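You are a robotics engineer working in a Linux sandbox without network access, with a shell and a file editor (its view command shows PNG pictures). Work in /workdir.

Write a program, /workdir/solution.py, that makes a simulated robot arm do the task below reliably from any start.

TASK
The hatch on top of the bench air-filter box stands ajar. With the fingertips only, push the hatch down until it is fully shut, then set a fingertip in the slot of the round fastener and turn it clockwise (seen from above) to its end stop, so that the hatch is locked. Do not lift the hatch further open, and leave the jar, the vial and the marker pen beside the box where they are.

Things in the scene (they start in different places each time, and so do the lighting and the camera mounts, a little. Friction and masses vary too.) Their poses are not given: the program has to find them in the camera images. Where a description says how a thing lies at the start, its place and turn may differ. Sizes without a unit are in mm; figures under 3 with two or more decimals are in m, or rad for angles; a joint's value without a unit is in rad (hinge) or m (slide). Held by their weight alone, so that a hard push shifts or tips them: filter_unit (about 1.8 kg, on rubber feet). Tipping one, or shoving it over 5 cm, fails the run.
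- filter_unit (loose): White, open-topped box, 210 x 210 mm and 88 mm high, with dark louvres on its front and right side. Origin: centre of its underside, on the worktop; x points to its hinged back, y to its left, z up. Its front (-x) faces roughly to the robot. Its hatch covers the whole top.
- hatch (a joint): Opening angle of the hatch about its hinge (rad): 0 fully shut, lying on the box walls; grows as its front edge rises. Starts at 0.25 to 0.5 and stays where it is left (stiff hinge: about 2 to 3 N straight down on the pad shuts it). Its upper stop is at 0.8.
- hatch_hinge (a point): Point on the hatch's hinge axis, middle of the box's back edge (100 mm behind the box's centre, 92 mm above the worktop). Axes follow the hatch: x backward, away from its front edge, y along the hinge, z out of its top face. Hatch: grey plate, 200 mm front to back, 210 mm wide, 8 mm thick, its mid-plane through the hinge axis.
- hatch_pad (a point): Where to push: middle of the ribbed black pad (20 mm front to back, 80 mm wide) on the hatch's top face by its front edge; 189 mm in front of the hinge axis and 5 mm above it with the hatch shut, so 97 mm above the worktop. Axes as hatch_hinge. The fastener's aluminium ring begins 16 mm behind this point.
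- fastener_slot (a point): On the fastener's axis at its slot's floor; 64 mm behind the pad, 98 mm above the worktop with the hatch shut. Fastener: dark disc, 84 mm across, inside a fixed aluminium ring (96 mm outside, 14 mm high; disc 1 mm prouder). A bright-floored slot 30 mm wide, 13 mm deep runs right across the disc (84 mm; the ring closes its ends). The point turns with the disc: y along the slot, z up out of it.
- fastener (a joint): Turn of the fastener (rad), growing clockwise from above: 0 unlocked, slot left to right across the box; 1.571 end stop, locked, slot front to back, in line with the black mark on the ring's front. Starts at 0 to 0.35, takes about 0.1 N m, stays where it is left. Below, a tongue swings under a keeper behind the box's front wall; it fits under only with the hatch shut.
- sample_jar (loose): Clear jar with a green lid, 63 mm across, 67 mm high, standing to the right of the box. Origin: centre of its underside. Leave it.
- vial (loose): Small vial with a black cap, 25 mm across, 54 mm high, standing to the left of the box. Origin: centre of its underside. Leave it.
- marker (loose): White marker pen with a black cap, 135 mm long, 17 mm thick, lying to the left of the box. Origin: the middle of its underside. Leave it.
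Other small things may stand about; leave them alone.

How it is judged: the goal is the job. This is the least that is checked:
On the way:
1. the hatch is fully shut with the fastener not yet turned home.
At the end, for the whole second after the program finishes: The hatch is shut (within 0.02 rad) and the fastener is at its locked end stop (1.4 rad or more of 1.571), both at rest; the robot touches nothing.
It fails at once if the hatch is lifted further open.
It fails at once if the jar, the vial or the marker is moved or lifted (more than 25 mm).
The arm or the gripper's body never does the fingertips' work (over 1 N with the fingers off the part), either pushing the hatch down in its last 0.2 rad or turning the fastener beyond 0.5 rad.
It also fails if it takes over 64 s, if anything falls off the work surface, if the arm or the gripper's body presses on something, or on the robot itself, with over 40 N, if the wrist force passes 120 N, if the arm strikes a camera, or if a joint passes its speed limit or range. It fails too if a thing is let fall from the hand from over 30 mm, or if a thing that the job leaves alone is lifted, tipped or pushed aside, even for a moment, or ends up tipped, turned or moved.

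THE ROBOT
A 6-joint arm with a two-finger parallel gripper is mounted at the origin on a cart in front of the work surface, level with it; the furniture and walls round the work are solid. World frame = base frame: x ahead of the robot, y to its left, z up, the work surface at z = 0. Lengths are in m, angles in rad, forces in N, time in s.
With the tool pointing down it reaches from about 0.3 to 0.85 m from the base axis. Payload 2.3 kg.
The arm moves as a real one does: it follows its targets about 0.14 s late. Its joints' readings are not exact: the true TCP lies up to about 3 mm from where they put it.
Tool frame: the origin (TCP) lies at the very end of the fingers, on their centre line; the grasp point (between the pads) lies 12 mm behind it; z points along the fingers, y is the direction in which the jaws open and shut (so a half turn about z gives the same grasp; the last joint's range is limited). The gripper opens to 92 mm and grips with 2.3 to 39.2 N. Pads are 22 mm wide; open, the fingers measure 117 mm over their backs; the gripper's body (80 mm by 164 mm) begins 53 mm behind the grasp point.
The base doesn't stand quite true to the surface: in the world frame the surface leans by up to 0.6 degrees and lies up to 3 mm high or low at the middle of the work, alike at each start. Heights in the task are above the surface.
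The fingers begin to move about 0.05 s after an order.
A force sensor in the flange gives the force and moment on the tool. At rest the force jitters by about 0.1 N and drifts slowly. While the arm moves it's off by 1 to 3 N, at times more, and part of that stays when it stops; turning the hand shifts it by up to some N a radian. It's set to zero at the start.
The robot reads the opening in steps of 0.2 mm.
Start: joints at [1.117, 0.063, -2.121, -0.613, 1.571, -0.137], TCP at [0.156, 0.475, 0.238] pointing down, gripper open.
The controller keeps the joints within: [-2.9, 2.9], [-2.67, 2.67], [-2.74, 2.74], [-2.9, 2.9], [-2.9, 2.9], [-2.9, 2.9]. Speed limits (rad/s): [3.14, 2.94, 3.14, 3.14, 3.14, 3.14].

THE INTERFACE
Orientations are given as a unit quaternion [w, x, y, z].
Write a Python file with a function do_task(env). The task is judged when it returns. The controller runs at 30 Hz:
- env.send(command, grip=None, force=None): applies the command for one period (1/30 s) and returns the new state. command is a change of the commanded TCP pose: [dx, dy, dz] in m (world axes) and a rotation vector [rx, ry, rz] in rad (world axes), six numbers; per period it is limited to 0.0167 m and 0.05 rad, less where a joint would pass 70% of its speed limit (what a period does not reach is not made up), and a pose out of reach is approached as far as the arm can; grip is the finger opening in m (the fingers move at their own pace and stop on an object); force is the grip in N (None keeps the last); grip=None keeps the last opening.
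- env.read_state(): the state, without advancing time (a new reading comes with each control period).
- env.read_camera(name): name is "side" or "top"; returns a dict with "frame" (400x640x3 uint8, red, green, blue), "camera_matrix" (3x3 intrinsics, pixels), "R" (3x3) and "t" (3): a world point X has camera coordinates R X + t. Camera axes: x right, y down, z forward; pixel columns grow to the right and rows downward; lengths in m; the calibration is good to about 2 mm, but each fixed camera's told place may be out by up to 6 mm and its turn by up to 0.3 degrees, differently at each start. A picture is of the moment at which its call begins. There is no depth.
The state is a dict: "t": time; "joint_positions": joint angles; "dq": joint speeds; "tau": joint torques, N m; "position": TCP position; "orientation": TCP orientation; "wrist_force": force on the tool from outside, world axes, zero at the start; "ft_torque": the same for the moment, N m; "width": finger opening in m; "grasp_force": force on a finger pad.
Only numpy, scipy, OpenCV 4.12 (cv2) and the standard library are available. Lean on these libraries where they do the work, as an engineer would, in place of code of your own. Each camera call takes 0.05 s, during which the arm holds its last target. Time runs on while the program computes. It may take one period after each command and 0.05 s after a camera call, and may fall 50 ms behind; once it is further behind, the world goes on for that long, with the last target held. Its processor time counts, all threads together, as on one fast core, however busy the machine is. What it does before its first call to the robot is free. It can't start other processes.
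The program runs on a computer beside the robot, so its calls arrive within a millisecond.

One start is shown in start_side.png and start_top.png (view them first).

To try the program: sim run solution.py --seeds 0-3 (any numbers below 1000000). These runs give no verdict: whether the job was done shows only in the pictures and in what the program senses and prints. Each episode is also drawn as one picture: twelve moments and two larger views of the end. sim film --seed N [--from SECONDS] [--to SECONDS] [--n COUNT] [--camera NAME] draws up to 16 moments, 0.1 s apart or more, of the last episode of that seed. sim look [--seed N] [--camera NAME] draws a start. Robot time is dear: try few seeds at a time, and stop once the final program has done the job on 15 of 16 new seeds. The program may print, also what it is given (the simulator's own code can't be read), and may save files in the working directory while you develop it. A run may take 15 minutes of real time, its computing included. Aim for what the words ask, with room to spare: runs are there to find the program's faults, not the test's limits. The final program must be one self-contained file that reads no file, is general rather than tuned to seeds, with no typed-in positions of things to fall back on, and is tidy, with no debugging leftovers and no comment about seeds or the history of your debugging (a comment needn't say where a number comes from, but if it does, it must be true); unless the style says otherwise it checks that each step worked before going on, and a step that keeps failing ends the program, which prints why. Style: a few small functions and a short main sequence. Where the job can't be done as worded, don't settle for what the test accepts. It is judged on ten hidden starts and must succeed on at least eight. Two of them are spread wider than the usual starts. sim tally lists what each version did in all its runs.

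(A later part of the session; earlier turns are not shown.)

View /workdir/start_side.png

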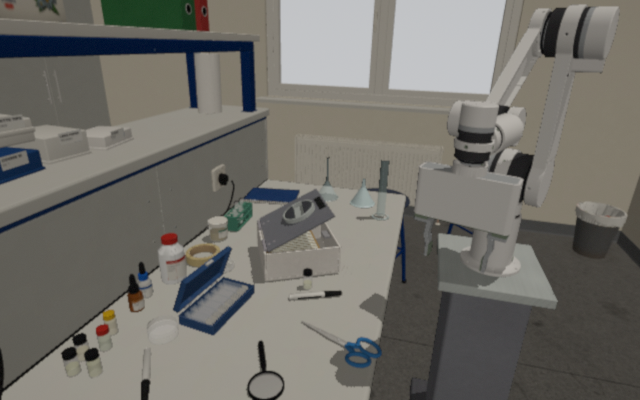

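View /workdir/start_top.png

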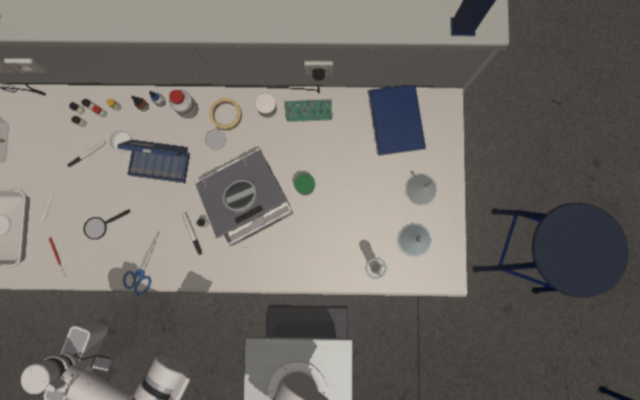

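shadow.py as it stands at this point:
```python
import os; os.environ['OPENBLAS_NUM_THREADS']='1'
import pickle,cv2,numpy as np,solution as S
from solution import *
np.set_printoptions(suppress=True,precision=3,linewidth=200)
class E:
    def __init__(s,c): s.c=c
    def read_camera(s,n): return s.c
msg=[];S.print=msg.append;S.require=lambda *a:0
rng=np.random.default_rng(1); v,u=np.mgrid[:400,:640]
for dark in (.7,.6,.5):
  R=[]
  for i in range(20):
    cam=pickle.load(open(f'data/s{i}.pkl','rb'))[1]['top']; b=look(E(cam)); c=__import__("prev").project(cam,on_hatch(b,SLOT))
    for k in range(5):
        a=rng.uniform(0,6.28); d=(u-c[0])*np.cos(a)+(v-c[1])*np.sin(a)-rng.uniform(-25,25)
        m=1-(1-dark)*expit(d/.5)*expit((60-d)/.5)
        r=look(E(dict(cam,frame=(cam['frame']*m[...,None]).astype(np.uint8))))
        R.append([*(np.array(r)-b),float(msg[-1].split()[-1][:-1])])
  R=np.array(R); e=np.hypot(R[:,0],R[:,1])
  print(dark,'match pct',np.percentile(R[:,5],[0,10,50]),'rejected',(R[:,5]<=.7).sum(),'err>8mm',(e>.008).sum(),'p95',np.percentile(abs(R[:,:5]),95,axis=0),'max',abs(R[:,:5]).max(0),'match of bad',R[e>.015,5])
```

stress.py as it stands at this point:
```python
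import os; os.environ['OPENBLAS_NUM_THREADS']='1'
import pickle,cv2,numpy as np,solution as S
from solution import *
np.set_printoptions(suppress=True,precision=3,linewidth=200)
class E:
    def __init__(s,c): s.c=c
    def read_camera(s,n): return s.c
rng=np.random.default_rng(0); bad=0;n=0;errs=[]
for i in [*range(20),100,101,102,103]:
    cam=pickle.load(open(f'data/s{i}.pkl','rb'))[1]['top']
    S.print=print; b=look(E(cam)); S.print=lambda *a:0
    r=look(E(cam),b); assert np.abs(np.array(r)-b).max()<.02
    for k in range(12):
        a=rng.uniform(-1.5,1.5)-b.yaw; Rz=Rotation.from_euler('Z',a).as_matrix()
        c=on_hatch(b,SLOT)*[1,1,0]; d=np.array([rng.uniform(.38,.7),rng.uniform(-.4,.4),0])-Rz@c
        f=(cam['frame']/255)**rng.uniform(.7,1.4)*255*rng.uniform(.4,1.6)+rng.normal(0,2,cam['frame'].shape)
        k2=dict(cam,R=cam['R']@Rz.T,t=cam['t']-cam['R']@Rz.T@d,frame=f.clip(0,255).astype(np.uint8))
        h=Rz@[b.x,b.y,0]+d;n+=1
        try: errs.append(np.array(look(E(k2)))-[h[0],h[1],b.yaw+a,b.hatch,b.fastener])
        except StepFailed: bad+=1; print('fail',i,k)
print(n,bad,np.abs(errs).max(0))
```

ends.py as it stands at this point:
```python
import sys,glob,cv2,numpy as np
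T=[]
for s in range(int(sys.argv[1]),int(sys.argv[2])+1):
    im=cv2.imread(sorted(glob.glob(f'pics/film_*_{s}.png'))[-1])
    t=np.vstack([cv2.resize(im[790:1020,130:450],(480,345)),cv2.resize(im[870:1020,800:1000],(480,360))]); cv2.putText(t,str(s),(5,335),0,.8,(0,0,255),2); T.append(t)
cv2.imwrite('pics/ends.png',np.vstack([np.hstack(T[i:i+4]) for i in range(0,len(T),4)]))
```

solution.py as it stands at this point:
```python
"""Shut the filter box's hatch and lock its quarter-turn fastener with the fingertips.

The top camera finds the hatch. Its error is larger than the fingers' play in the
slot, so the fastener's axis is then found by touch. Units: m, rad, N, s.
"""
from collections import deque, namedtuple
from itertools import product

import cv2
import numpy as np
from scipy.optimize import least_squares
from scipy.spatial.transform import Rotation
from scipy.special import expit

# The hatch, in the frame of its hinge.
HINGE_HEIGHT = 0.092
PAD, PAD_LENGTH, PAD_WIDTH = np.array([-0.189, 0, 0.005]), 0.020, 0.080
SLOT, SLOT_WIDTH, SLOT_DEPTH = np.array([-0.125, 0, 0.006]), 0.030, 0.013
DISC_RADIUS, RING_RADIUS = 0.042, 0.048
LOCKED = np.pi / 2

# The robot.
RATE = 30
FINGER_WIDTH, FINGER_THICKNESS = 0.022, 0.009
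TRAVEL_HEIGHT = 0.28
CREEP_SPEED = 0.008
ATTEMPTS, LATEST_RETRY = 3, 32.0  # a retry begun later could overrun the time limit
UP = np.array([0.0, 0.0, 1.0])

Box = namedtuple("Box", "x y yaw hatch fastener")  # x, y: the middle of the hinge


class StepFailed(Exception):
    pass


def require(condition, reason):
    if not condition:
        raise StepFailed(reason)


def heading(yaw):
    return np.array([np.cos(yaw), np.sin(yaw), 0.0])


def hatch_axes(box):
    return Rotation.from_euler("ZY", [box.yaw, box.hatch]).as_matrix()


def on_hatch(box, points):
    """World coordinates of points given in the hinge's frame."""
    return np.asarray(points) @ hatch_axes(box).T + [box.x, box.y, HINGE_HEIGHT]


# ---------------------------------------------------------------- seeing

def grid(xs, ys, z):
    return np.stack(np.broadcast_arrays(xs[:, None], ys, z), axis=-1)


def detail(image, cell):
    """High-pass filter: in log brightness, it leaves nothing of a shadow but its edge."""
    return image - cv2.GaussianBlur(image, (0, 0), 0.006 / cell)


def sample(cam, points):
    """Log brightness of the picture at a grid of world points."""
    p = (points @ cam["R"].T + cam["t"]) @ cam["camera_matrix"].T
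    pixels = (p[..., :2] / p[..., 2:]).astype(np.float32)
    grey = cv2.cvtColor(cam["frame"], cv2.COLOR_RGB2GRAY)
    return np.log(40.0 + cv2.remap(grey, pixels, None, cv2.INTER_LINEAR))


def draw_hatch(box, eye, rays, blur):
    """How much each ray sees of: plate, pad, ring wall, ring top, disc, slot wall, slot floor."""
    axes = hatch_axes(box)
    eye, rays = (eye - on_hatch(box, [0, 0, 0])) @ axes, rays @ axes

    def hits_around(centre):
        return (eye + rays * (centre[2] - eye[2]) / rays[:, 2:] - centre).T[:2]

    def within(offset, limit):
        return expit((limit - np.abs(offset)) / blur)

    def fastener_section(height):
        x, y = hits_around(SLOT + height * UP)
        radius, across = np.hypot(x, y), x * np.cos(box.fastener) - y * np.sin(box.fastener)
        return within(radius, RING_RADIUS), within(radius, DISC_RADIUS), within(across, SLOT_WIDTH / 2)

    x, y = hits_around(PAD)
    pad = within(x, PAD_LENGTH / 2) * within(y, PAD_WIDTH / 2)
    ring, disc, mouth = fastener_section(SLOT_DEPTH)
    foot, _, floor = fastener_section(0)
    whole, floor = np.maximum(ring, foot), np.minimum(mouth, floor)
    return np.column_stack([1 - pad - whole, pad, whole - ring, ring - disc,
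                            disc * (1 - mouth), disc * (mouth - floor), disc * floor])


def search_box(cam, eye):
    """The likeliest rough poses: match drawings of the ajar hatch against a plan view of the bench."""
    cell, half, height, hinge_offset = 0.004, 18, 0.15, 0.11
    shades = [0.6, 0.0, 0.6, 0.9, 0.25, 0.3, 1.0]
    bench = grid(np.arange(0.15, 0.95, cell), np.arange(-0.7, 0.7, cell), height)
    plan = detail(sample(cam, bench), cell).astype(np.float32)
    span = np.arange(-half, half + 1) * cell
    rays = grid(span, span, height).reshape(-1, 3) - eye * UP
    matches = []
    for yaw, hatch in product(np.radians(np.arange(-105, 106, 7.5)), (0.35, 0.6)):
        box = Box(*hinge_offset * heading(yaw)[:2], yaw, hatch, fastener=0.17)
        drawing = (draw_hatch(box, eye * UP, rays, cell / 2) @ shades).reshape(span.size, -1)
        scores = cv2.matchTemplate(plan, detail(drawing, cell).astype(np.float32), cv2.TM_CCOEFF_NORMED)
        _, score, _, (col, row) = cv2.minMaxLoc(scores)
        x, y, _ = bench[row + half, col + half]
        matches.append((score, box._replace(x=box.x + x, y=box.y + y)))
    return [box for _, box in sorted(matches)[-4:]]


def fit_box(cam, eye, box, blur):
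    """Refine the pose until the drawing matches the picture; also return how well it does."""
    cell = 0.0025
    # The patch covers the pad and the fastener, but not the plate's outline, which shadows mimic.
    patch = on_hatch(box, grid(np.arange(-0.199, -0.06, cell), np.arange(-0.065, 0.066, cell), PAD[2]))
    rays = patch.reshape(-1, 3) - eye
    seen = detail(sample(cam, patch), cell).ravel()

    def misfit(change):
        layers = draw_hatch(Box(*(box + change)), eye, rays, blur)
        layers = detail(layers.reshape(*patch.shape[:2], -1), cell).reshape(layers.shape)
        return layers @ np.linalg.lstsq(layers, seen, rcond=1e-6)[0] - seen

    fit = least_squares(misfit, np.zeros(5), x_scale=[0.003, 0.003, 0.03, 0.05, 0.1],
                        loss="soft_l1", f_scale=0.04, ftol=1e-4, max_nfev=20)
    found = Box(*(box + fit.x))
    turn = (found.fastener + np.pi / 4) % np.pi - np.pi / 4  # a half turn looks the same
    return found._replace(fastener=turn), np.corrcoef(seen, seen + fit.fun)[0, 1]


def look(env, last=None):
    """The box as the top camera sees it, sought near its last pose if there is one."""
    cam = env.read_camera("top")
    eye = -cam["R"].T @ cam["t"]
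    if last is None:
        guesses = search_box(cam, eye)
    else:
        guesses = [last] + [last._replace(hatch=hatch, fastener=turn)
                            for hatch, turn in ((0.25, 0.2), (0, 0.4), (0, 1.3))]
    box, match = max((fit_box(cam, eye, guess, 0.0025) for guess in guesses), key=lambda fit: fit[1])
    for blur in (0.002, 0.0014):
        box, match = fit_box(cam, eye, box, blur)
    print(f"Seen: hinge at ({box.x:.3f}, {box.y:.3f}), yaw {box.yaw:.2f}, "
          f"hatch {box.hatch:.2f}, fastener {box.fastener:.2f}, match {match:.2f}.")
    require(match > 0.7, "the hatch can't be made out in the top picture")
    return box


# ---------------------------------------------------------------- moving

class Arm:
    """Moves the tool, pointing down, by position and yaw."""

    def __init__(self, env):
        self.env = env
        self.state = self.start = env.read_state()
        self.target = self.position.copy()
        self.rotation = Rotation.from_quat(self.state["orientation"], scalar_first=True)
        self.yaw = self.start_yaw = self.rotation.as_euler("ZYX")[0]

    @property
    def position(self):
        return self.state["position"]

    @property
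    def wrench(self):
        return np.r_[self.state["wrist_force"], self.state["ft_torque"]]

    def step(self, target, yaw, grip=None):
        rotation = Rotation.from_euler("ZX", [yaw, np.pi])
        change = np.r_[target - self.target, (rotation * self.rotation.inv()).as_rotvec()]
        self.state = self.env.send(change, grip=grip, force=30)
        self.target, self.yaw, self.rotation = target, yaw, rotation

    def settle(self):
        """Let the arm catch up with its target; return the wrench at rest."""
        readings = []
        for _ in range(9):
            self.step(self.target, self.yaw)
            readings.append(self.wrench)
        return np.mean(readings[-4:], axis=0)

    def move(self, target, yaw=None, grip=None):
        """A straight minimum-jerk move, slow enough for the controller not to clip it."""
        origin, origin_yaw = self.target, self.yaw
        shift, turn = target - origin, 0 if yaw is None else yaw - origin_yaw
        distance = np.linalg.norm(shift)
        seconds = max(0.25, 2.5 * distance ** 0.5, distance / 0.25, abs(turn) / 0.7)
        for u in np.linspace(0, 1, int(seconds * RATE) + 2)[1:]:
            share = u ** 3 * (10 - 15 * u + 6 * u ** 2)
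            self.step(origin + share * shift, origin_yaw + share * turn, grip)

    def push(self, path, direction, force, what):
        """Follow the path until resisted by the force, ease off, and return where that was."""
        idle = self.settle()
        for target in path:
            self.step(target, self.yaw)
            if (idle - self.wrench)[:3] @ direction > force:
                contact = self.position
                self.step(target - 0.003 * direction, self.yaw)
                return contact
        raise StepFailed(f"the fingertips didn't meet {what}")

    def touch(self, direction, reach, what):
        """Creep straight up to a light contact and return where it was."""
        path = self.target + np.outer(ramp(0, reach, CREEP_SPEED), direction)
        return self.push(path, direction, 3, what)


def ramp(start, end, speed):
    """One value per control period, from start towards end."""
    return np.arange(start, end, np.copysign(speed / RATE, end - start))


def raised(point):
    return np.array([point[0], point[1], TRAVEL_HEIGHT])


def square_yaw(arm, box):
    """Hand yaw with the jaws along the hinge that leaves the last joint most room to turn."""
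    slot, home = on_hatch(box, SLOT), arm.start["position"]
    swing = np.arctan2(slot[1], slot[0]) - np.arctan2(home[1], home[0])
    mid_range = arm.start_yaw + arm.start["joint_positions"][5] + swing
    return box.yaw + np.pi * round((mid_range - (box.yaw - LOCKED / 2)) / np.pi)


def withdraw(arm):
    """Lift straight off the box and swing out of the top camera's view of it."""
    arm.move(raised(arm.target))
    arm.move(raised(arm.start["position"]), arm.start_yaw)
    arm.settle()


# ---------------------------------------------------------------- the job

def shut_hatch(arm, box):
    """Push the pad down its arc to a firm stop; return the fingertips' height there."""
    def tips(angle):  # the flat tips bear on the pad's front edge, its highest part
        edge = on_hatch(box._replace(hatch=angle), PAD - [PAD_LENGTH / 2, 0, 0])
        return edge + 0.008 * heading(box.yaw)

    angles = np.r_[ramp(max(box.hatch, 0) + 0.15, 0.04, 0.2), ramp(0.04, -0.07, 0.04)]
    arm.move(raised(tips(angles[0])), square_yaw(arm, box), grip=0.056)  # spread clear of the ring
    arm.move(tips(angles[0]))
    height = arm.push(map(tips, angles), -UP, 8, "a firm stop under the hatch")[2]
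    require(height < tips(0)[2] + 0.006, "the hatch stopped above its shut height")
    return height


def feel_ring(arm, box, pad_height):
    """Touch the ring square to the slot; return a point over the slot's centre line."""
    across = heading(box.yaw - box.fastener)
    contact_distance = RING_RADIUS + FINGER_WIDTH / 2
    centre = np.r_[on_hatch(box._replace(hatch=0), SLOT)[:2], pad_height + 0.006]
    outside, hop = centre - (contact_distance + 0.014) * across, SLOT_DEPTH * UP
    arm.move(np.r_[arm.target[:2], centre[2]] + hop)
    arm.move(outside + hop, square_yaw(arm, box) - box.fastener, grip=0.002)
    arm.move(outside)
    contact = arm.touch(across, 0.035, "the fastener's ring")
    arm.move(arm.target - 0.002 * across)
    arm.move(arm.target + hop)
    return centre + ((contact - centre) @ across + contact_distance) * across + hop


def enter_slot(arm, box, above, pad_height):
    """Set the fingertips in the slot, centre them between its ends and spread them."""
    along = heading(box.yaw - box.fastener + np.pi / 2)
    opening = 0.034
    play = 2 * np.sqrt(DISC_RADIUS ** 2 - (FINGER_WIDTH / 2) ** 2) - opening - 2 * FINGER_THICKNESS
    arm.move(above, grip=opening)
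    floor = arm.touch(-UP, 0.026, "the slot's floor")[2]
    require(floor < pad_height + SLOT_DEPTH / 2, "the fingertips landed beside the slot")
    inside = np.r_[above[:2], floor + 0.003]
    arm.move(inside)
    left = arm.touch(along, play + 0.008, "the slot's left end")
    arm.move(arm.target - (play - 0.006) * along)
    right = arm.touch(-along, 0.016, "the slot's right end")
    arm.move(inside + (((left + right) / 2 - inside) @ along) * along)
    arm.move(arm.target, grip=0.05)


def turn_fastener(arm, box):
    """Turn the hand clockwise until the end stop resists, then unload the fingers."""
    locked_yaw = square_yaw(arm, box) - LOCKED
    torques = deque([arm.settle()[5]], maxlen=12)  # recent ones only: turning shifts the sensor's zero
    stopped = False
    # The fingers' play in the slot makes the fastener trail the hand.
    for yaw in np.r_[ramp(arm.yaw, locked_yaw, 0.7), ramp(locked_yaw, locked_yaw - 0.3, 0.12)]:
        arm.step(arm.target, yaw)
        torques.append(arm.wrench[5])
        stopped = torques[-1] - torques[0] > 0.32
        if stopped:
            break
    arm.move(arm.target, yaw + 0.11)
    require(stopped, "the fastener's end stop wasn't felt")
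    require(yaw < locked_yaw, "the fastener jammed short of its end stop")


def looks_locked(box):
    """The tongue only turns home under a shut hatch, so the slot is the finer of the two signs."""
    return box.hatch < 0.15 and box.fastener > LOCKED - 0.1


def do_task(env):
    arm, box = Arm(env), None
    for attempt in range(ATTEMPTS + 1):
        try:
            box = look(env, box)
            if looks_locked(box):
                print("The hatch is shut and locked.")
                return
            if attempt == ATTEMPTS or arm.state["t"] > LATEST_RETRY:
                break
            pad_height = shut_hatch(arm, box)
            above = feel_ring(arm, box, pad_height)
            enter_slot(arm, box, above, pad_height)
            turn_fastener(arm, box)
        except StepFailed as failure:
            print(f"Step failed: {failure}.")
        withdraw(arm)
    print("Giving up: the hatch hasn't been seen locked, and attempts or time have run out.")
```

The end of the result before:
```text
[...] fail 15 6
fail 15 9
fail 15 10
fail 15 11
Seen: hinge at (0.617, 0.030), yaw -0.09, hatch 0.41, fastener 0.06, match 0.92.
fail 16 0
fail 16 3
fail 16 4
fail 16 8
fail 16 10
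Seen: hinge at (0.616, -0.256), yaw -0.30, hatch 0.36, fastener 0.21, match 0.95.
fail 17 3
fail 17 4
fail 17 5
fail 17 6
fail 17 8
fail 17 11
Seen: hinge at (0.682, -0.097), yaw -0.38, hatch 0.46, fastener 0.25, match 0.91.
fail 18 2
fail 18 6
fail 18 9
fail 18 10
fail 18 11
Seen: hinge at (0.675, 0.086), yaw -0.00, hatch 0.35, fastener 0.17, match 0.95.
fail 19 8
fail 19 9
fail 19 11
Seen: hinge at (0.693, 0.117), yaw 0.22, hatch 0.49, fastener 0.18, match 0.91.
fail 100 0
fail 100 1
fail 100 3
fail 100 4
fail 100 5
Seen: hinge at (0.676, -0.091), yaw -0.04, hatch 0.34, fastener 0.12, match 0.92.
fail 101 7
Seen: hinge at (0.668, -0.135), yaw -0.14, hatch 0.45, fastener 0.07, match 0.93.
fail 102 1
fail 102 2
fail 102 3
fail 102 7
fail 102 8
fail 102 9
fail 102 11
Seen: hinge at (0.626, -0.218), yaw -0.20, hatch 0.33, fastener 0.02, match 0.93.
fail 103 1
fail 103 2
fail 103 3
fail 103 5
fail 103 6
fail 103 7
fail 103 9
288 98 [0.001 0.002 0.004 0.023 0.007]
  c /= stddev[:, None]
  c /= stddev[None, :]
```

```bash
cd /workdir; python3 - <<'E'
s=open('solution.py').read()
s=s.replace("plan = detail(sample(cam, bench), cell).astype(np.float32)","plan = np.tanh(detail(sample(cam, bench), cell) / 0.1).astype(np.float32)  # caps strong edges")
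s=s.replace("cv2.TM_CCOEFF_NORMED","cv2.TM_CCORR")
open('solution.py','w').write(s)
E
python3 shadow.py > o1.txt 2>&1 & python3 stress.py > o2.txt 2>&1 &
OPENBLAS_NUM_THREADS=1 python3 - <<'E'
import glob,pickle,time,prev,solution
from solution import *
class E:
    def __init__(s,c): s.c=c
    def read_camera(s,n): return s.c
msg=[];solution.print=msg.append
sc=[];mm=cv2.minMaxLoc
def m(x): r=mm(x); sc.append(r[1]); return r
cv2.minMaxLoc=m
for f in sorted(glob.glob('data/log*')):
    c=pickle.load(open(f,'rb'))[1]; sc.clear(); b=look(E(c[0])); s1=max(sc); ok=looks_locked(look(E(c[1]),b))
    fr=c[0]['frame'].copy(); cv2.circle(fr,tuple(int(x) for x in prev.project(c[0],on_hatch(b,SLOT))),30,(120,120,120),-1); sc.clear()
    try: look(E(dict(c[0],frame=fr))); print('FALSE ACCEPT')
    except StepFailed: print(ok,'score %.1f, best decoy %.1f'%(s1,max(sc)),'decoy',msg[-1][-11:])
E
wait; cat o1.txt; grep -v Seen o2.txt; grep -o 'match.*' o2.txt | sort | head -1
```

```text
True score 41.5, best decoy 16.9 decoy match 0.43.
True score 42.0, best decoy 16.1 decoy match 0.41.
True score 40.1, best decoy 17.0 decoy match 0.38.
True score 37.4, best decoy 18.8 decoy match 0.45.
True score 32.9, best decoy 17.1 decoy match 0.47.
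True score 36.5, best decoy 16.9 decoy match 0.45.
True score 41.4, best decoy 16.5 decoy match 0.45.
True score 36.3, best decoy 17.8 decoy match 0.42.
0.7 match pct [0.87 0.89 0.93] rejected 0 err>8mm 0 p95 [0.001 0.001 0.003 0.014 0.008] max [0.002 0.001 0.005 0.02  0.012] match of bad []
0.6 match pct [0.86 0.88 0.92] rejected 0 err>8mm 0 p95 [0.001 0.001 0.006 0.012 0.009] max [0.001 0.001 0.009 0.017 0.026] match of bad []
0.5 match pct [0.83 0.86 0.89] rejected 0 err>8mm 0 p95 [0.001 0.001 0.009 0.02  0.019] max [0.002 0.001 0.011 0.041 0.027] match of bad []
288 0 [0.002 0.002 0.004 0.024 0.008]
match 0.89.
```

```bash
cd /workdir; cat solution.py; sim run solution.py --seeds 300-303 | grep -v drawn
```

```text
"""Shut the filter box's hatch and lock its quarter-turn fastener with the fingertips.

The top camera finds the hatch. Its error is larger than the fingers' play in the
slot, so the fastener's axis is then found by touch. Units: m, rad, N, s.
"""
from collections import deque, namedtuple
from itertools import product

import cv2
import numpy as np
from scipy.optimize import least_squares
from scipy.spatial.transform import Rotation
from scipy.special import expit

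# The hatch, in the frame of its hinge.
HINGE_HEIGHT = 0.092
PAD, PAD_LENGTH, PAD_WIDTH = np.array([-0.189, 0, 0.005]), 0.020, 0.080
SLOT, SLOT_WIDTH, SLOT_DEPTH = np.array([-0.125, 0, 0.006]), 0.030, 0.013
DISC_RADIUS, RING_RADIUS = 0.042, 0.048
LOCKED = np.pi / 2

# The robot.
RATE = 30
FINGER_WIDTH, FINGER_THICKNESS = 0.022, 0.009
TRAVEL_HEIGHT = 0.28
CREEP_SPEED = 0.008
ATTEMPTS, LATEST_RETRY = 3, 32.0  # a retry begun later could overrun the time limit
UP = np.array([0.0, 0.0, 1.0])

Box = namedtuple("Box", "x y yaw hatch fastener")  # x, y: the middle of the hinge


class StepFailed(Exception):
    pass


def require(condition, reason):
    if not condition:
        raise StepFailed(reason)


def heading(yaw):
    return np.array([np.cos(yaw), np.sin(yaw), 0.0])


def hatch_axes(box):
    return Rotation.from_euler("ZY", [box.yaw, box.hatch]).as_matrix()


def on_hatch(box, points):
    """World coordinates of points given in the hinge's frame."""
    return np.asarray(points) @ hatch_axes(box).T + [box.x, box.y, HINGE_HEIGHT]


# ---------------------------------------------------------------- seeing

def grid(xs, ys, z):
    return np.stack(np.broadcast_arrays(xs[:, None], ys, z), axis=-1)


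def detail(image, cell):
    """High-pass filter: in log brightness, it leaves nothing of a shadow but its edge."""
    return image - cv2.GaussianBlur(image, (0, 0), 0.006 / cell)


def sample(cam, points):
    """Log brightness of the picture at a grid of world points."""
    p = (points @ cam["R"].T + cam["t"]) @ cam["camera_matrix"].T
    pixels = (p[..., :2] / p[..., 2:]).astype(np.float32)
    grey = cv2.cvtColor(cam["frame"], cv2.COLOR_RGB2GRAY)
    return np.log(40.0 + cv2.remap(grey, pixels, None, cv2.INTER_LINEAR))


def draw_hatch(box, eye, rays, blur):
    """How much each ray sees of: plate, pad, ring wall, ring top, disc, slot wall, slot floor."""
    axes = hatch_axes(box)
    eye, rays = (eye - on_hatch(box, [0, 0, 0])) @ axes, rays @ axes

    def hits_around(centre):
        return (eye + rays * (centre[2] - eye[2]) / rays[:, 2:] - centre).T[:2]

    def within(offset, limit):
        return expit((limit - np.abs(offset)) / blur)

    def fastener_section(height):
        x, y = hits_around(SLOT + height * UP)
        radius, across = np.hypot(x, y), x * np.cos(box.fastener) - y * np.sin(box.fastener)
        return within(radius, RING_RADIUS), within(radius, DISC_RADIUS), within(across, SLOT_WIDTH / 2)

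    x, y = hits_around(PAD)
    pad = within(x, PAD_LENGTH / 2) * within(y, PAD_WIDTH / 2)
    ring, disc, mouth = fastener_section(SLOT_DEPTH)
    foot, _, floor = fastener_section(0)
    whole, floor = np.maximum(ring, foot), np.minimum(mouth, floor)
    return np.column_stack([1 - pad - whole, pad, whole - ring, ring - disc,
                            disc * (1 - mouth), disc * (mouth - floor), disc * floor])


def search_box(cam, eye):
    """The likeliest rough poses: match drawings of the ajar hatch against a plan view of the bench."""
    cell, half, height, hinge_offset = 0.004, 18, 0.15, 0.11
    shades = [0.6, 0.0, 0.6, 0.9, 0.25, 0.3, 1.0]
    bench = grid(np.arange(0.15, 0.95, cell), np.arange(-0.7, 0.7, cell), height)
    plan = np.tanh(detail(sample(cam, bench), cell) / 0.1).astype(np.float32)  # caps strong edges
    span = np.arange(-half, half + 1) * cell
    rays = grid(span, span, height).reshape(-1, 3) - eye * UP
    matches = []
    for yaw, hatch in product(np.radians(np.arange(-105, 106, 7.5)), (0.35, 0.6)):
        box = Box(*hinge_offset * heading(yaw)[:2], yaw, hatch, fastener=0.17)
        drawing = (draw_hatch(box, eye * UP, rays, cell / 2) @ shades).reshape(span.size, -1)
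        scores = cv2.matchTemplate(plan, detail(drawing, cell).astype(np.float32), cv2.TM_CCORR)
        _, score, _, (col, row) = cv2.minMaxLoc(scores)
        x, y, _ = bench[row + half, col + half]
        matches.append((score, box._replace(x=box.x + x, y=box.y + y)))
    return [box for _, box in sorted(matches)[-4:]]


def fit_box(cam, eye, box, blur):
    """Refine the pose until the drawing matches the picture; also return how well it does."""
    cell = 0.0025
    # The patch covers the pad and the fastener, but not the plate's outline, which shadows mimic.
    patch = on_hatch(box, grid(np.arange(-0.199, -0.06, cell), np.arange(-0.065, 0.066, cell), PAD[2]))
    rays = patch.reshape(-1, 3) - eye
    seen = detail(sample(cam, patch), cell).ravel()

    def misfit(change):
        layers = draw_hatch(Box(*(box + change)), eye, rays, blur)
        layers = detail(layers.reshape(*patch.shape[:2], -1), cell).reshape(layers.shape)
        return layers @ np.linalg.lstsq(layers, seen, rcond=1e-6)[0] - seen

    fit = least_squares(misfit, np.zeros(5), x_scale=[0.003, 0.003, 0.03, 0.05, 0.1],
                        loss="soft_l1", f_scale=0.04, ftol=1e-4, max_nfev=20)
    found = Box(*(box + fit.x))
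    turn = (found.fastener + np.pi / 4) % np.pi - np.pi / 4  # a half turn looks the same
    return found._replace(fastener=turn), np.corrcoef(seen, seen + fit.fun)[0, 1]


def look(env, last=None):
    """The box as the top camera sees it, sought near its last pose if there is one."""
    cam = env.read_camera("top")
    eye = -cam["R"].T @ cam["t"]
    if last is None:
        guesses = search_box(cam, eye)
    else:
        guesses = [last] + [last._replace(hatch=hatch, fastener=turn)
                            for hatch, turn in ((0.25, 0.2), (0, 0.4), (0, 1.3))]
    box, match = max((fit_box(cam, eye, guess, 0.0025) for guess in guesses), key=lambda fit: fit[1])
    for blur in (0.002, 0.0014):
        box, match = fit_box(cam, eye, box, blur)
    print(f"Seen: hinge at ({box.x:.3f}, {box.y:.3f}), yaw {box.yaw:.2f}, "
          f"hatch {box.hatch:.2f}, fastener {box.fastener:.2f}, match {match:.2f}.")
    require(match > 0.7, "the hatch can't be made out in the top picture")
    return box


# ---------------------------------------------------------------- moving

class Arm:
    """Moves the tool, pointing down, by position and yaw."""

    def __init__(self, env):
        self.env = env
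        self.state = self.start = env.read_state()
        self.target = self.position.copy()
        self.rotation = Rotation.from_quat(self.state["orientation"], scalar_first=True)
        self.yaw = self.start_yaw = self.rotation.as_euler("ZYX")[0]

    @property
    def position(self):
        return self.state["position"]

    @property
    def wrench(self):
        return np.r_[self.state["wrist_force"], self.state["ft_torque"]]

    def step(self, target, yaw, grip=None):
        rotation = Rotation.from_euler("ZX", [yaw, np.pi])
        change = np.r_[target - self.target, (rotation * self.rotation.inv()).as_rotvec()]
        self.state = self.env.send(change, grip=grip, force=30)
        self.target, self.yaw, self.rotation = target, yaw, rotation

    def settle(self):
        """Let the arm catch up with its target; return the wrench at rest."""
        readings = []
        for _ in range(9):
            self.step(self.target, self.yaw)
            readings.append(self.wrench)
        return np.mean(readings[-4:], axis=0)

    def move(self, target, yaw=None, grip=None):
        """A straight minimum-jerk move, slow enough for the controller not to clip it."""
        origin, origin_yaw = self.target, self.yaw
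        shift, turn = target - origin, 0 if yaw is None else yaw - origin_yaw
        distance = np.linalg.norm(shift)
        seconds = max(0.25, 2.5 * distance ** 0.5, distance / 0.25, abs(turn) / 0.7)
        for u in np.linspace(0, 1, int(seconds * RATE) + 2)[1:]:
            share = u ** 3 * (10 - 15 * u + 6 * u ** 2)
            self.step(origin + share * shift, origin_yaw + share * turn, grip)

    def push(self, path, direction, force, what):
        """Follow the path until resisted by the force, ease off, and return where that was."""
        idle = self.settle()
        for target in path:
            self.step(target, self.yaw)
            if (idle - self.wrench)[:3] @ direction > force:
                contact = self.position
                self.step(target - 0.003 * direction, self.yaw)
                return contact
        raise StepFailed(f"the fingertips didn't meet {what}")

    def touch(self, direction, reach, what):
        """Creep straight up to a light contact and return where it was."""
        path = self.target + np.outer(ramp(0, reach, CREEP_SPEED), direction)
        return self.push(path, direction, 3, what)


def ramp(start, end, speed):
    """One value per control period, from start towards end."""
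    return np.arange(start, end, np.copysign(speed / RATE, end - start))


def raised(point):
    return np.array([point[0], point[1], TRAVEL_HEIGHT])


def square_yaw(arm, box):
    """Hand yaw with the jaws along the hinge that leaves the last joint most room to turn."""
    slot, home = on_hatch(box, SLOT), arm.start["position"]
    swing = np.arctan2(slot[1], slot[0]) - np.arctan2(home[1], home[0])
    mid_range = arm.start_yaw + arm.start["joint_positions"][5] + swing
    return box.yaw + np.pi * round((mid_range - (box.yaw - LOCKED / 2)) / np.pi)


def withdraw(arm):
    """Lift straight off the box and swing out of the top camera's view of it."""
    arm.move(raised(arm.target))
    arm.move(raised(arm.start["position"]), arm.start_yaw)
    arm.settle()


# ---------------------------------------------------------------- the job

def shut_hatch(arm, box):
    """Push the pad down its arc to a firm stop; return the fingertips' height there."""
    def tips(angle):  # the flat tips bear on the pad's front edge, its highest part
        edge = on_hatch(box._replace(hatch=angle), PAD - [PAD_LENGTH / 2, 0, 0])
        return edge + 0.008 * heading(box.yaw)

    angles = np.r_[ramp(max(box.hatch, 0) + 0.15, 0.04, 0.2), ramp(0.04, -0.07, 0.04)]
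    arm.move(raised(tips(angles[0])), square_yaw(arm, box), grip=0.056)  # spread clear of the ring
    arm.move(tips(angles[0]))
    height = arm.push(map(tips, angles), -UP, 8, "a firm stop under the hatch")[2]
    require(height < tips(0)[2] + 0.006, "the hatch stopped above its shut height")
    return height


def feel_ring(arm, box, pad_height):
    """Touch the ring square to the slot; return a point over the slot's centre line."""
    across = heading(box.yaw - box.fastener)
    contact_distance = RING_RADIUS + FINGER_WIDTH / 2
    centre = np.r_[on_hatch(box._replace(hatch=0), SLOT)[:2], pad_height + 0.006]
    outside, hop = centre - (contact_distance + 0.014) * across, SLOT_DEPTH * UP
    arm.move(np.r_[arm.target[:2], centre[2]] + hop)
    arm.move(outside + hop, square_yaw(arm, box) - box.fastener, grip=0.002)
    arm.move(outside)
    contact = arm.touch(across, 0.035, "the fastener's ring")
    arm.move(arm.target - 0.002 * across)
    arm.move(arm.target + hop)
    return centre + ((contact - centre) @ across + contact_distance) * across + hop


def enter_slot(arm, box, above, pad_height):
    """Set the fingertips in the slot, centre them between its ends and spread them."""
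    along = heading(box.yaw - box.fastener + np.pi / 2)
    opening = 0.034
    play = 2 * np.sqrt(DISC_RADIUS ** 2 - (FINGER_WIDTH / 2) ** 2) - opening - 2 * FINGER_THICKNESS
    arm.move(above, grip=opening)
    floor = arm.touch(-UP, 0.026, "the slot's floor")[2]
    require(floor < pad_height + SLOT_DEPTH / 2, "the fingertips landed beside the slot")
    inside = np.r_[above[:2], floor + 0.003]
    arm.move(inside)
    left = arm.touch(along, play + 0.008, "the slot's left end")
    arm.move(arm.target - (play - 0.006) * along)
    right = arm.touch(-along, 0.016, "the slot's right end")
    arm.move(inside + (((left + right) / 2 - inside) @ along) * along)
    arm.move(arm.target, grip=0.05)


def turn_fastener(arm, box):
    """Turn the hand clockwise until the end stop resists, then unload the fingers."""
    locked_yaw = square_yaw(arm, box) - LOCKED
    torques = deque([arm.settle()[5]], maxlen=12)  # recent ones only: turning shifts the sensor's zero
    stopped = False
    # The fingers' play in the slot makes the fastener trail the hand.
    for yaw in np.r_[ramp(arm.yaw, locked_yaw, 0.7), ramp(locked_yaw, locked_yaw - 0.3, 0.12)]:
        arm.step(arm.target, yaw)
        torques.append(arm.wrench[5])
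        stopped = torques[-1] - torques[0] > 0.32
        if stopped:
            break
    arm.move(arm.target, yaw + 0.11)
    require(stopped, "the fastener's end stop wasn't felt")
    require(yaw < locked_yaw, "the fastener jammed short of its end stop")


def looks_locked(box):
    """The tongue only turns home under a shut hatch, so the slot is the finer of the two signs."""
    return box.hatch < 0.15 and box.fastener > LOCKED - 0.1


def do_task(env):
    arm, box = Arm(env), None
    for attempt in range(ATTEMPTS + 1):
        try:
            box = look(env, box)
            if looks_locked(box):
                print("The hatch is shut and locked.")
                return
            if attempt == ATTEMPTS or arm.state["t"] > LATEST_RETRY:
                break
            pad_height = shut_hatch(arm, box)
            above = feel_ring(arm, box, pad_height)
            enter_slot(arm, box, above, pad_height)
            turn_fastener(arm, box)
        except StepFailed as failure:
            print(f"Step failed: {failure}.")
        withdraw(arm)
    print("Giving up: the hatch hasn't been seen locked, and attempts or time have run out.")
seed 300: ran (32.05 s, 0.42 s of it while the program computed)
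  peaks (forces smoothed over 0.04 s; joint_speed as a share of its limit): {'wrist_N': 17.48, 'joint_speed': 0.35}
  printed:
    Seen: hinge at (0.664, 0.047), yaw 0.03, hatch 0.35, fastener 0.03, match 0.95.
    Seen: hinge at (0.664, 0.047), yaw 0.03, hatch -0.02, fastener 1.57, match 0.96.
    The hatch is shut and locked.
seed 301: ran (33.99 s, 0.56 s of it while the program computed)
  peaks (forces smoothed over 0.04 s; joint_speed as a share of its limit): {'wrist_N': 19.03, 'joint_speed': 0.46}
  printed:
    Seen: hinge at (0.572, -0.164), yaw -0.02, hatch 0.47, fastener 0.15, match 0.90.
    Seen: hinge at (0.573, -0.166), yaw -0.02, hatch -0.08, fastener 1.56, match 0.89.
    The hatch is shut and locked.
seed 302: ran (30.7 s, 0.63 s of it while the program computed)
  peaks (forces smoothed over 0.04 s; joint_speed as a share of its limit): {'wrist_N': 17.16, 'joint_speed': 0.38}
  printed:
    Seen: hinge at (0.672, -0.049), yaw 0.00, hatch 0.30, fastener 0.23, match 0.92.
    Seen: hinge at (0.673, -0.049), yaw 0.00, hatch -0.04, fastener 1.58, match 0.92.
    The hatch is shut and locked.
seed 303: ran (31.47 s, 0.61 s of it while the program computed)
  peaks (forces smoothed over 0.04 s; joint_speed as a share of its limit): {'wrist_N': 20.47, 'joint_speed': 0.46}
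  printed:
    Seen: hinge at (0.573, -0.220), yaw -0.33, hatch 0.30, fastener 0.09, match 0.94.
    Seen: hinge at (0.573, -0.220), yaw -0.33, hatch 0.00, fastener 1.58, match 0.94.
    The hatch is shut and locked.
4 run
```

```bash
cd /workdir; sim run solution.py --seeds 304-309 | grep -v drawn; python3 ends.py 300 307
```

View /workdir/pics/ends.png

```text
seed 304: ran (31.6 s, 0.53 s of it while the program computed)
  peaks (forces smoothed over 0.04 s; joint_speed as a share of its limit): {'wrist_N': 18.49, 'joint_speed': 0.35}
  printed:
    Seen: hinge at (0.710, -0.048), yaw -0.44, hatch 0.27, fastener 0.23, match 0.95.
    Seen: hinge at (0.708, -0.049), yaw -0.45, hatch 0.01, fastener 1.57, match 0.96.
    The hatch is shut and locked.
seed 305: ran (30.72 s, 0.49 s of it while the program computed)
  peaks (forces smoothed over 0.04 s; joint_speed as a share of its limit): {'wrist_N': 15.61, 'joint_speed': 0.35}
  printed:
    Seen: hinge at (0.650, 0.113), yaw -0.11, hatch 0.35, fastener 0.24, match 0.93.
    Seen: hinge at (0.651, 0.112), yaw -0.12, hatch 0.00, fastener 1.57, match 0.94.
    The hatch is shut and locked.
seed 306: ran (31.05 s, 0.58 s of it while the program computed)
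  peaks (forces smoothed over 0.04 s; joint_speed as a share of its limit): {'wrist_N': 15.4, 'joint_speed': 0.35}
  printed:
    Seen: hinge at (0.708, 0.032), yaw 0.32, hatch 0.32, fastener 0.12, match 0.94.
    Seen: hinge at (0.709, 0.032), yaw 0.31, hatch -0.04, fastener 1.57, match 0.97.
    The hatch is shut and locked.
seed 307: ran (30.2 s, 0.4 s of it while the program computed)
  peaks (forces smoothed over 0.04 s; joint_speed as a share of its limit): {'wrist_N': 19.53, 'joint_speed': 0.38}
  printed:
    Seen: hinge at (0.601, 0.073), yaw 0.08, hatch 0.39, fastener 0.25, match 0.94.
    Seen: hinge at (0.604, 0.073), yaw 0.07, hatch -0.05, fastener 1.56, match 0.95.
    The hatch is shut and locked.
seed 308: ran (31.32 s, 0.53 s of it while the program computed)
  peaks (forces smoothed over 0.04 s; joint_speed as a share of its limit): {'wrist_N': 16.29, 'joint_speed': 0.38}
  printed:
    Seen: hinge at (0.599, 0.098), yaw 0.28, hatch 0.29, fastener 0.28, match 0.93.
    Seen: hinge at (0.601, 0.097), yaw 0.27, hatch -0.03, fastener 1.57, match 0.94.
    The hatch is shut and locked.
seed 309: ran (31.56 s, 0.46 s of it while the program computed)
  peaks (forces smoothed over 0.04 s; joint_speed as a share of its limit): {'wrist_N': 17.77, 'joint_speed': 0.39}
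  printed:
    Seen: hinge at (0.678, -0.145), yaw -0.13, hatch 0.38, fastener 0.07, match 0.92.
    Seen: hinge at (0.679, -0.145), yaw -0.13, hatch -0.03, fastener 1.57, match 0.95.
    The hatch is shut and locked.
6 run
```

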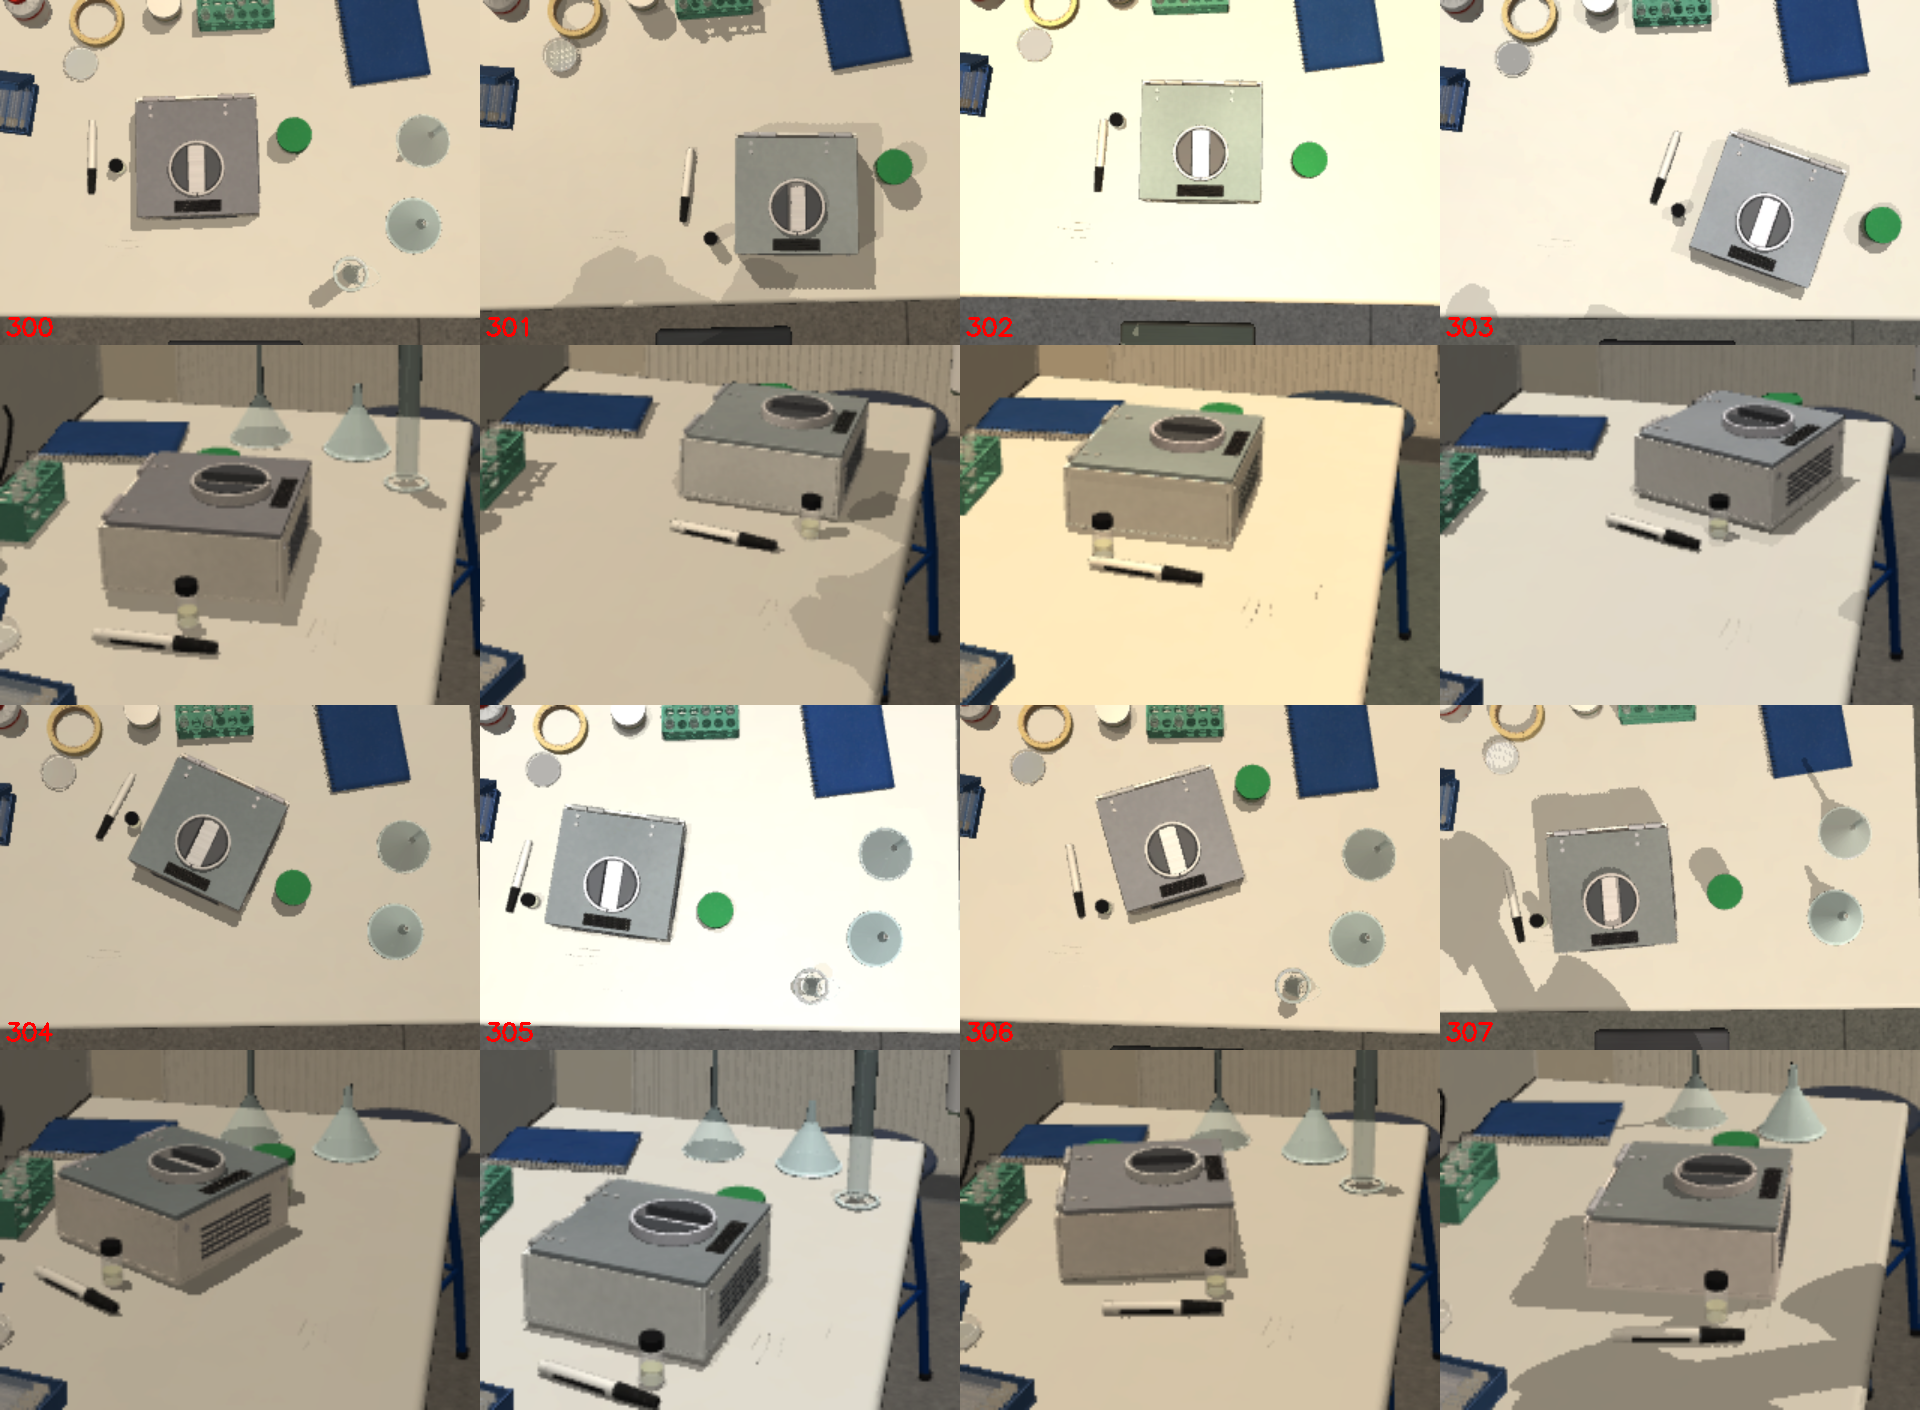

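```bash
cd /workdir; sim run solution.py --seeds 310-315 | grep -v drawn; python3 ends.py 308 315; sim tally
```

View /workdir/pics/ends.png

```text
seed 310: ran (32.18 s, 0.38 s of it while the program computed)
  peaks (forces smoothed over 0.04 s; joint_speed as a share of its limit): {'wrist_N': 20.18, 'joint_speed': 0.39}
  printed:
    Seen: hinge at (0.578, 0.119), yaw 0.02, hatch 0.50, fastener 0.03, match 0.92.
    Seen: hinge at (0.581, 0.118), yaw 0.01, hatch -0.05, fastener 1.57, match 0.95.
    The hatch is shut and locked.
seed 311: ran (28.95 s, 0.52 s of it while the program computed)
  peaks (forces smoothed over 0.04 s; joint_speed as a share of its limit): {'wrist_N': 15.39, 'joint_speed': 0.38}
  printed:
    Seen: hinge at (0.612, 0.107), yaw 0.38, hatch 0.23, fastener 0.31, match 0.93.
    Seen: hinge at (0.612, 0.106), yaw 0.38, hatch -0.02, fastener 1.56, match 0.91.
    The hatch is shut and locked.
seed 312: ran (33.56 s, 0.46 s of it while the program computed)
  peaks (forces smoothed over 0.04 s; joint_speed as a share of its limit): {'wrist_N': 17.7, 'joint_speed': 0.37}
  printed:
    Seen: hinge at (0.652, -0.088), yaw -0.34, hatch 0.33, fastener 0.16, match 0.93.
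    Seen: hinge at (0.654, -0.090), yaw -0.35, hatch -0.02, fastener 1.57, match 0.94.
    The hatch is shut and locked.
seed 313: ran (29.55 s, 0.55 s of it while the program computed)
  peaks (forces smoothed over 0.04 s; joint_speed as a share of its limit): {'wrist_N': 16.55, 'joint_speed': 0.35}
  printed:
    Seen: hinge at (0.647, 0.110), yaw 0.49, hatch 0.32, fastener 0.19, match 0.92.
    Seen: hinge at (0.649, 0.110), yaw 0.49, hatch -0.04, fastener 1.57, match 0.94.
    The hatch is shut and locked.
seed 314: ran (32.42 s, 0.45 s of it while the program computed)
  peaks (forces smoothed over 0.04 s; joint_speed as a share of its limit): {'wrist_N': 15.0, 'joint_speed': 0.37}
  printed:
    Seen: hinge at (0.689, -0.085), yaw -0.11, hatch 0.38, fastener 0.31, match 0.93.
    Seen: hinge at (0.691, -0.087), yaw -0.12, hatch -0.04, fastener 1.56, match 0.96.
    The hatch is shut and locked.
seed 315: ran (32.16 s, 0.39 s of it while the program computed)
  peaks (forces smoothed over 0.04 s; joint_speed as a share of its limit): {'wrist_N': 16.42, 'joint_speed': 0.38}
  printed:
    Seen: hinge at (0.588, 0.163), yaw 0.62, hatch 0.47, fastener 0.32, match 0.93.
    Seen: hinge at (0.591, 0.163), yaw 0.61, hatch -0.01, fastener 1.57, match 0.97.
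    The hatch is shut and locked.
6 run
version 1, grab.py: 8 runs, on seeds 0-7; peak wrist force 0 N, highest fall 0 mm, largest shift of a thing to be left alone 0 mm
version 2, peek.py: 1 runs, on seeds 0; peak wrist force 0 N, highest fall 0 mm, largest shift of a thing to be left alone 0 mm
version 3, dev.py: 1 runs, on seeds 0; peak wrist force 27 N, highest fall 0 mm, largest shift of a thing to be left alone 0 mm
version 4, dev.py: 3 runs, on seeds 1-2,7; peak wrist force 21 N, highest fall 0 mm, largest shift of a thing to be left alone 0 mm
version 5, dev.py: 3 runs, on seeds 3-5; peak wrist force 19 N, highest fall 0 mm, largest shift of a thing to be left alone 0 mm
version 6, solution.py: 4 runs, on seeds 100-103; peak wrist force 18 N, highest fall 0 mm, largest shift of a thing to be left alone 0 mm
version 7, dev.py: 1 runs, on seeds 101; peak wrist force 13 N, highest fall 0 mm, largest shift of a thing to be left alone 0 mm
version 8, grab.py: 16 runs, on seeds 8-19,100-103; peak wrist force 0 N, highest fall 0 mm, largest shift of a thing to be left alone 0 mm
version 9, solution.py: 10 runs, on seeds 200-209; peak wrist force 20 N, highest fall 0 mm, largest shift of a thing to be left alone 0 mm
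version 10, solution.py as it stands: 16 runs, on seeds 300-315; peak wrist force 20 N, highest fall 0 mm, largest shift of a thing to be left alone 0 mm
```

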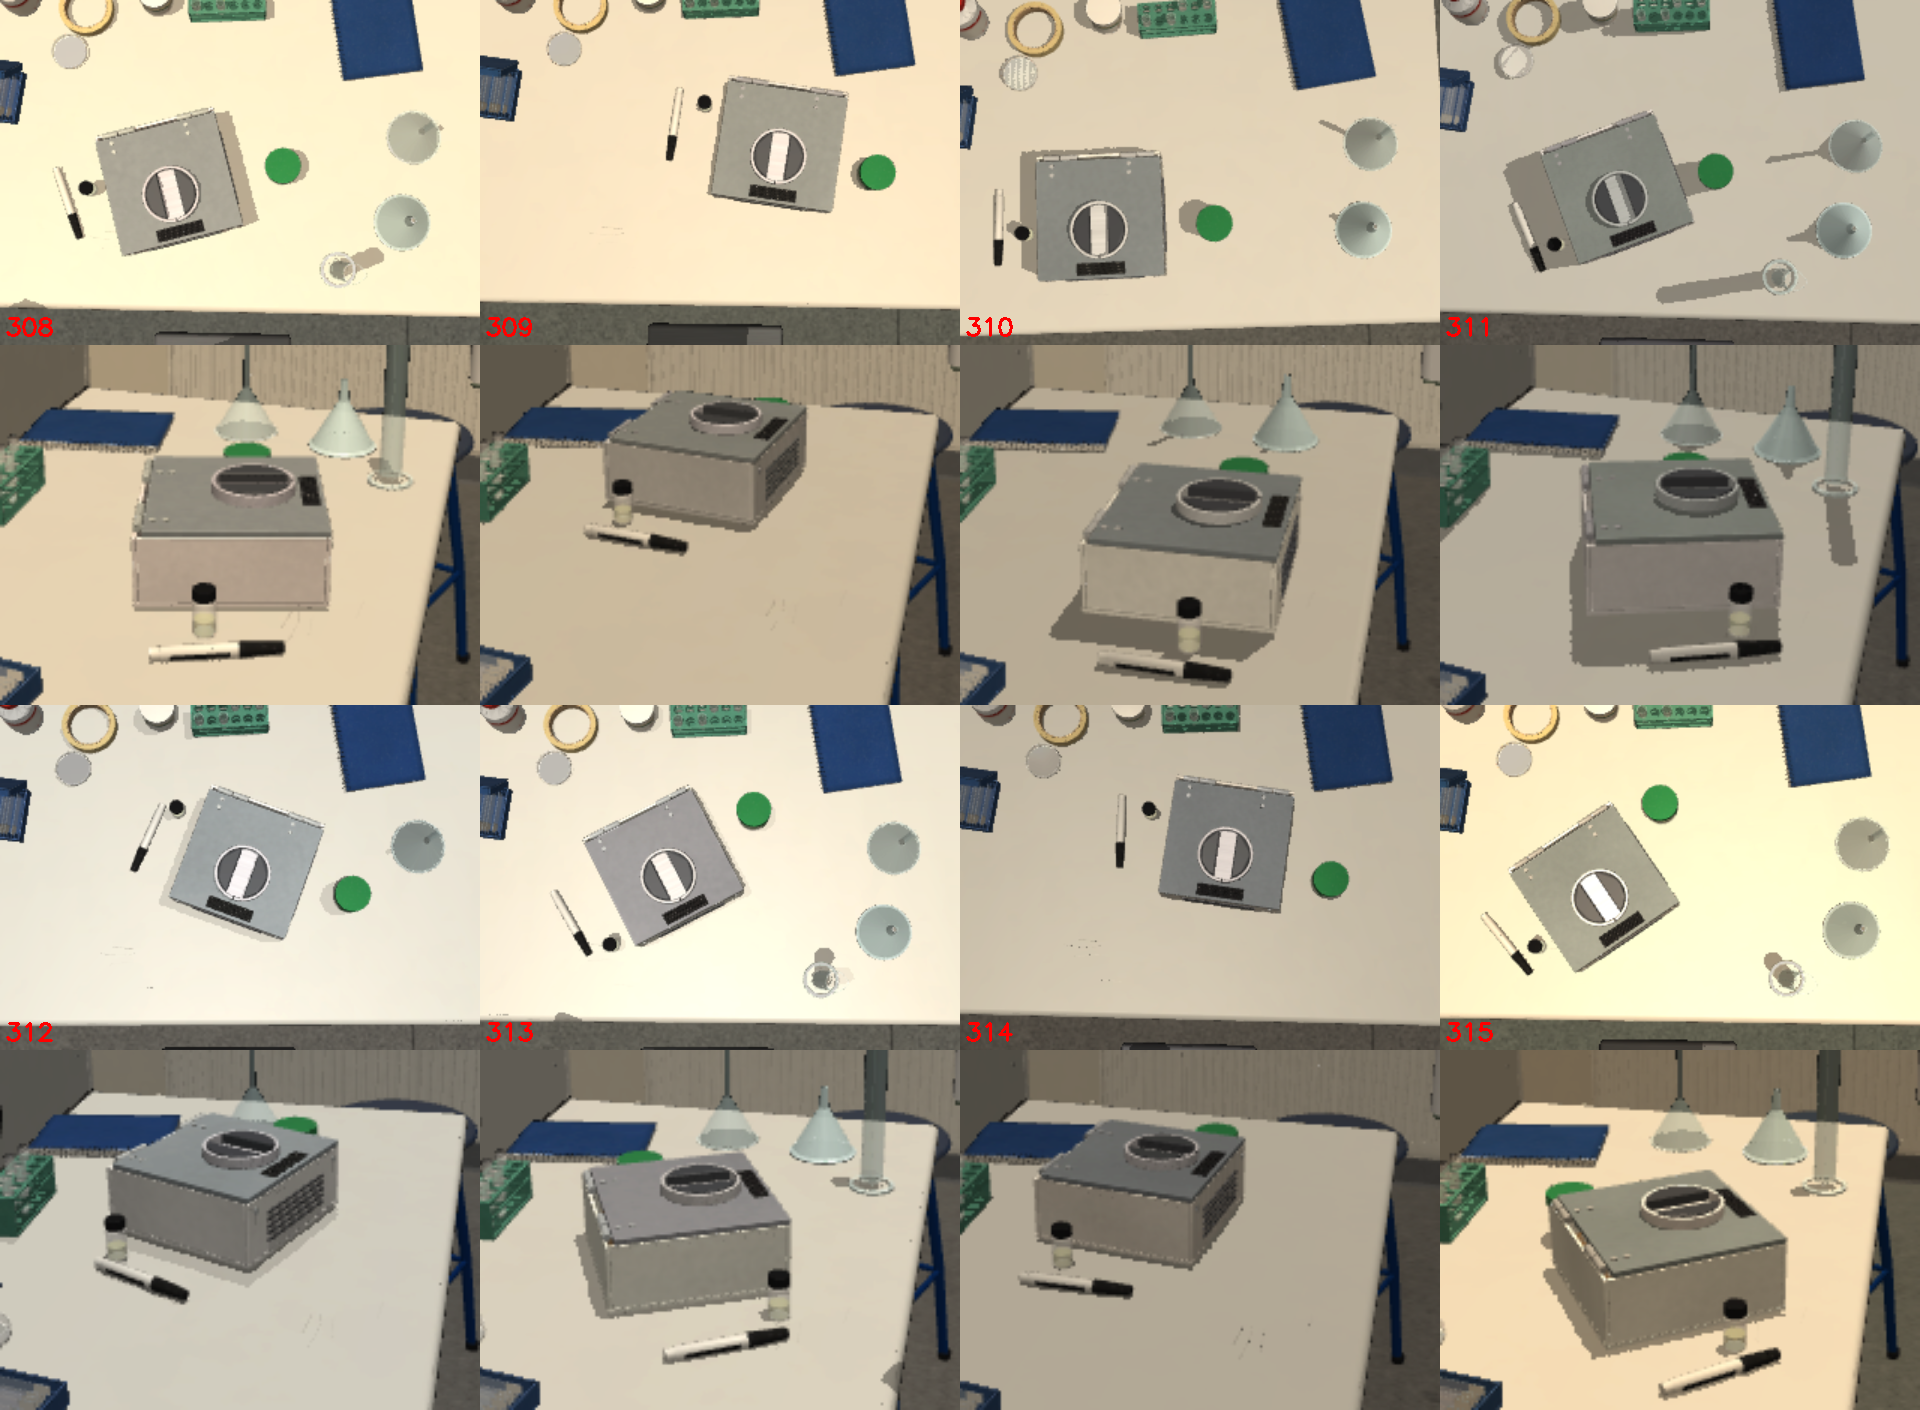

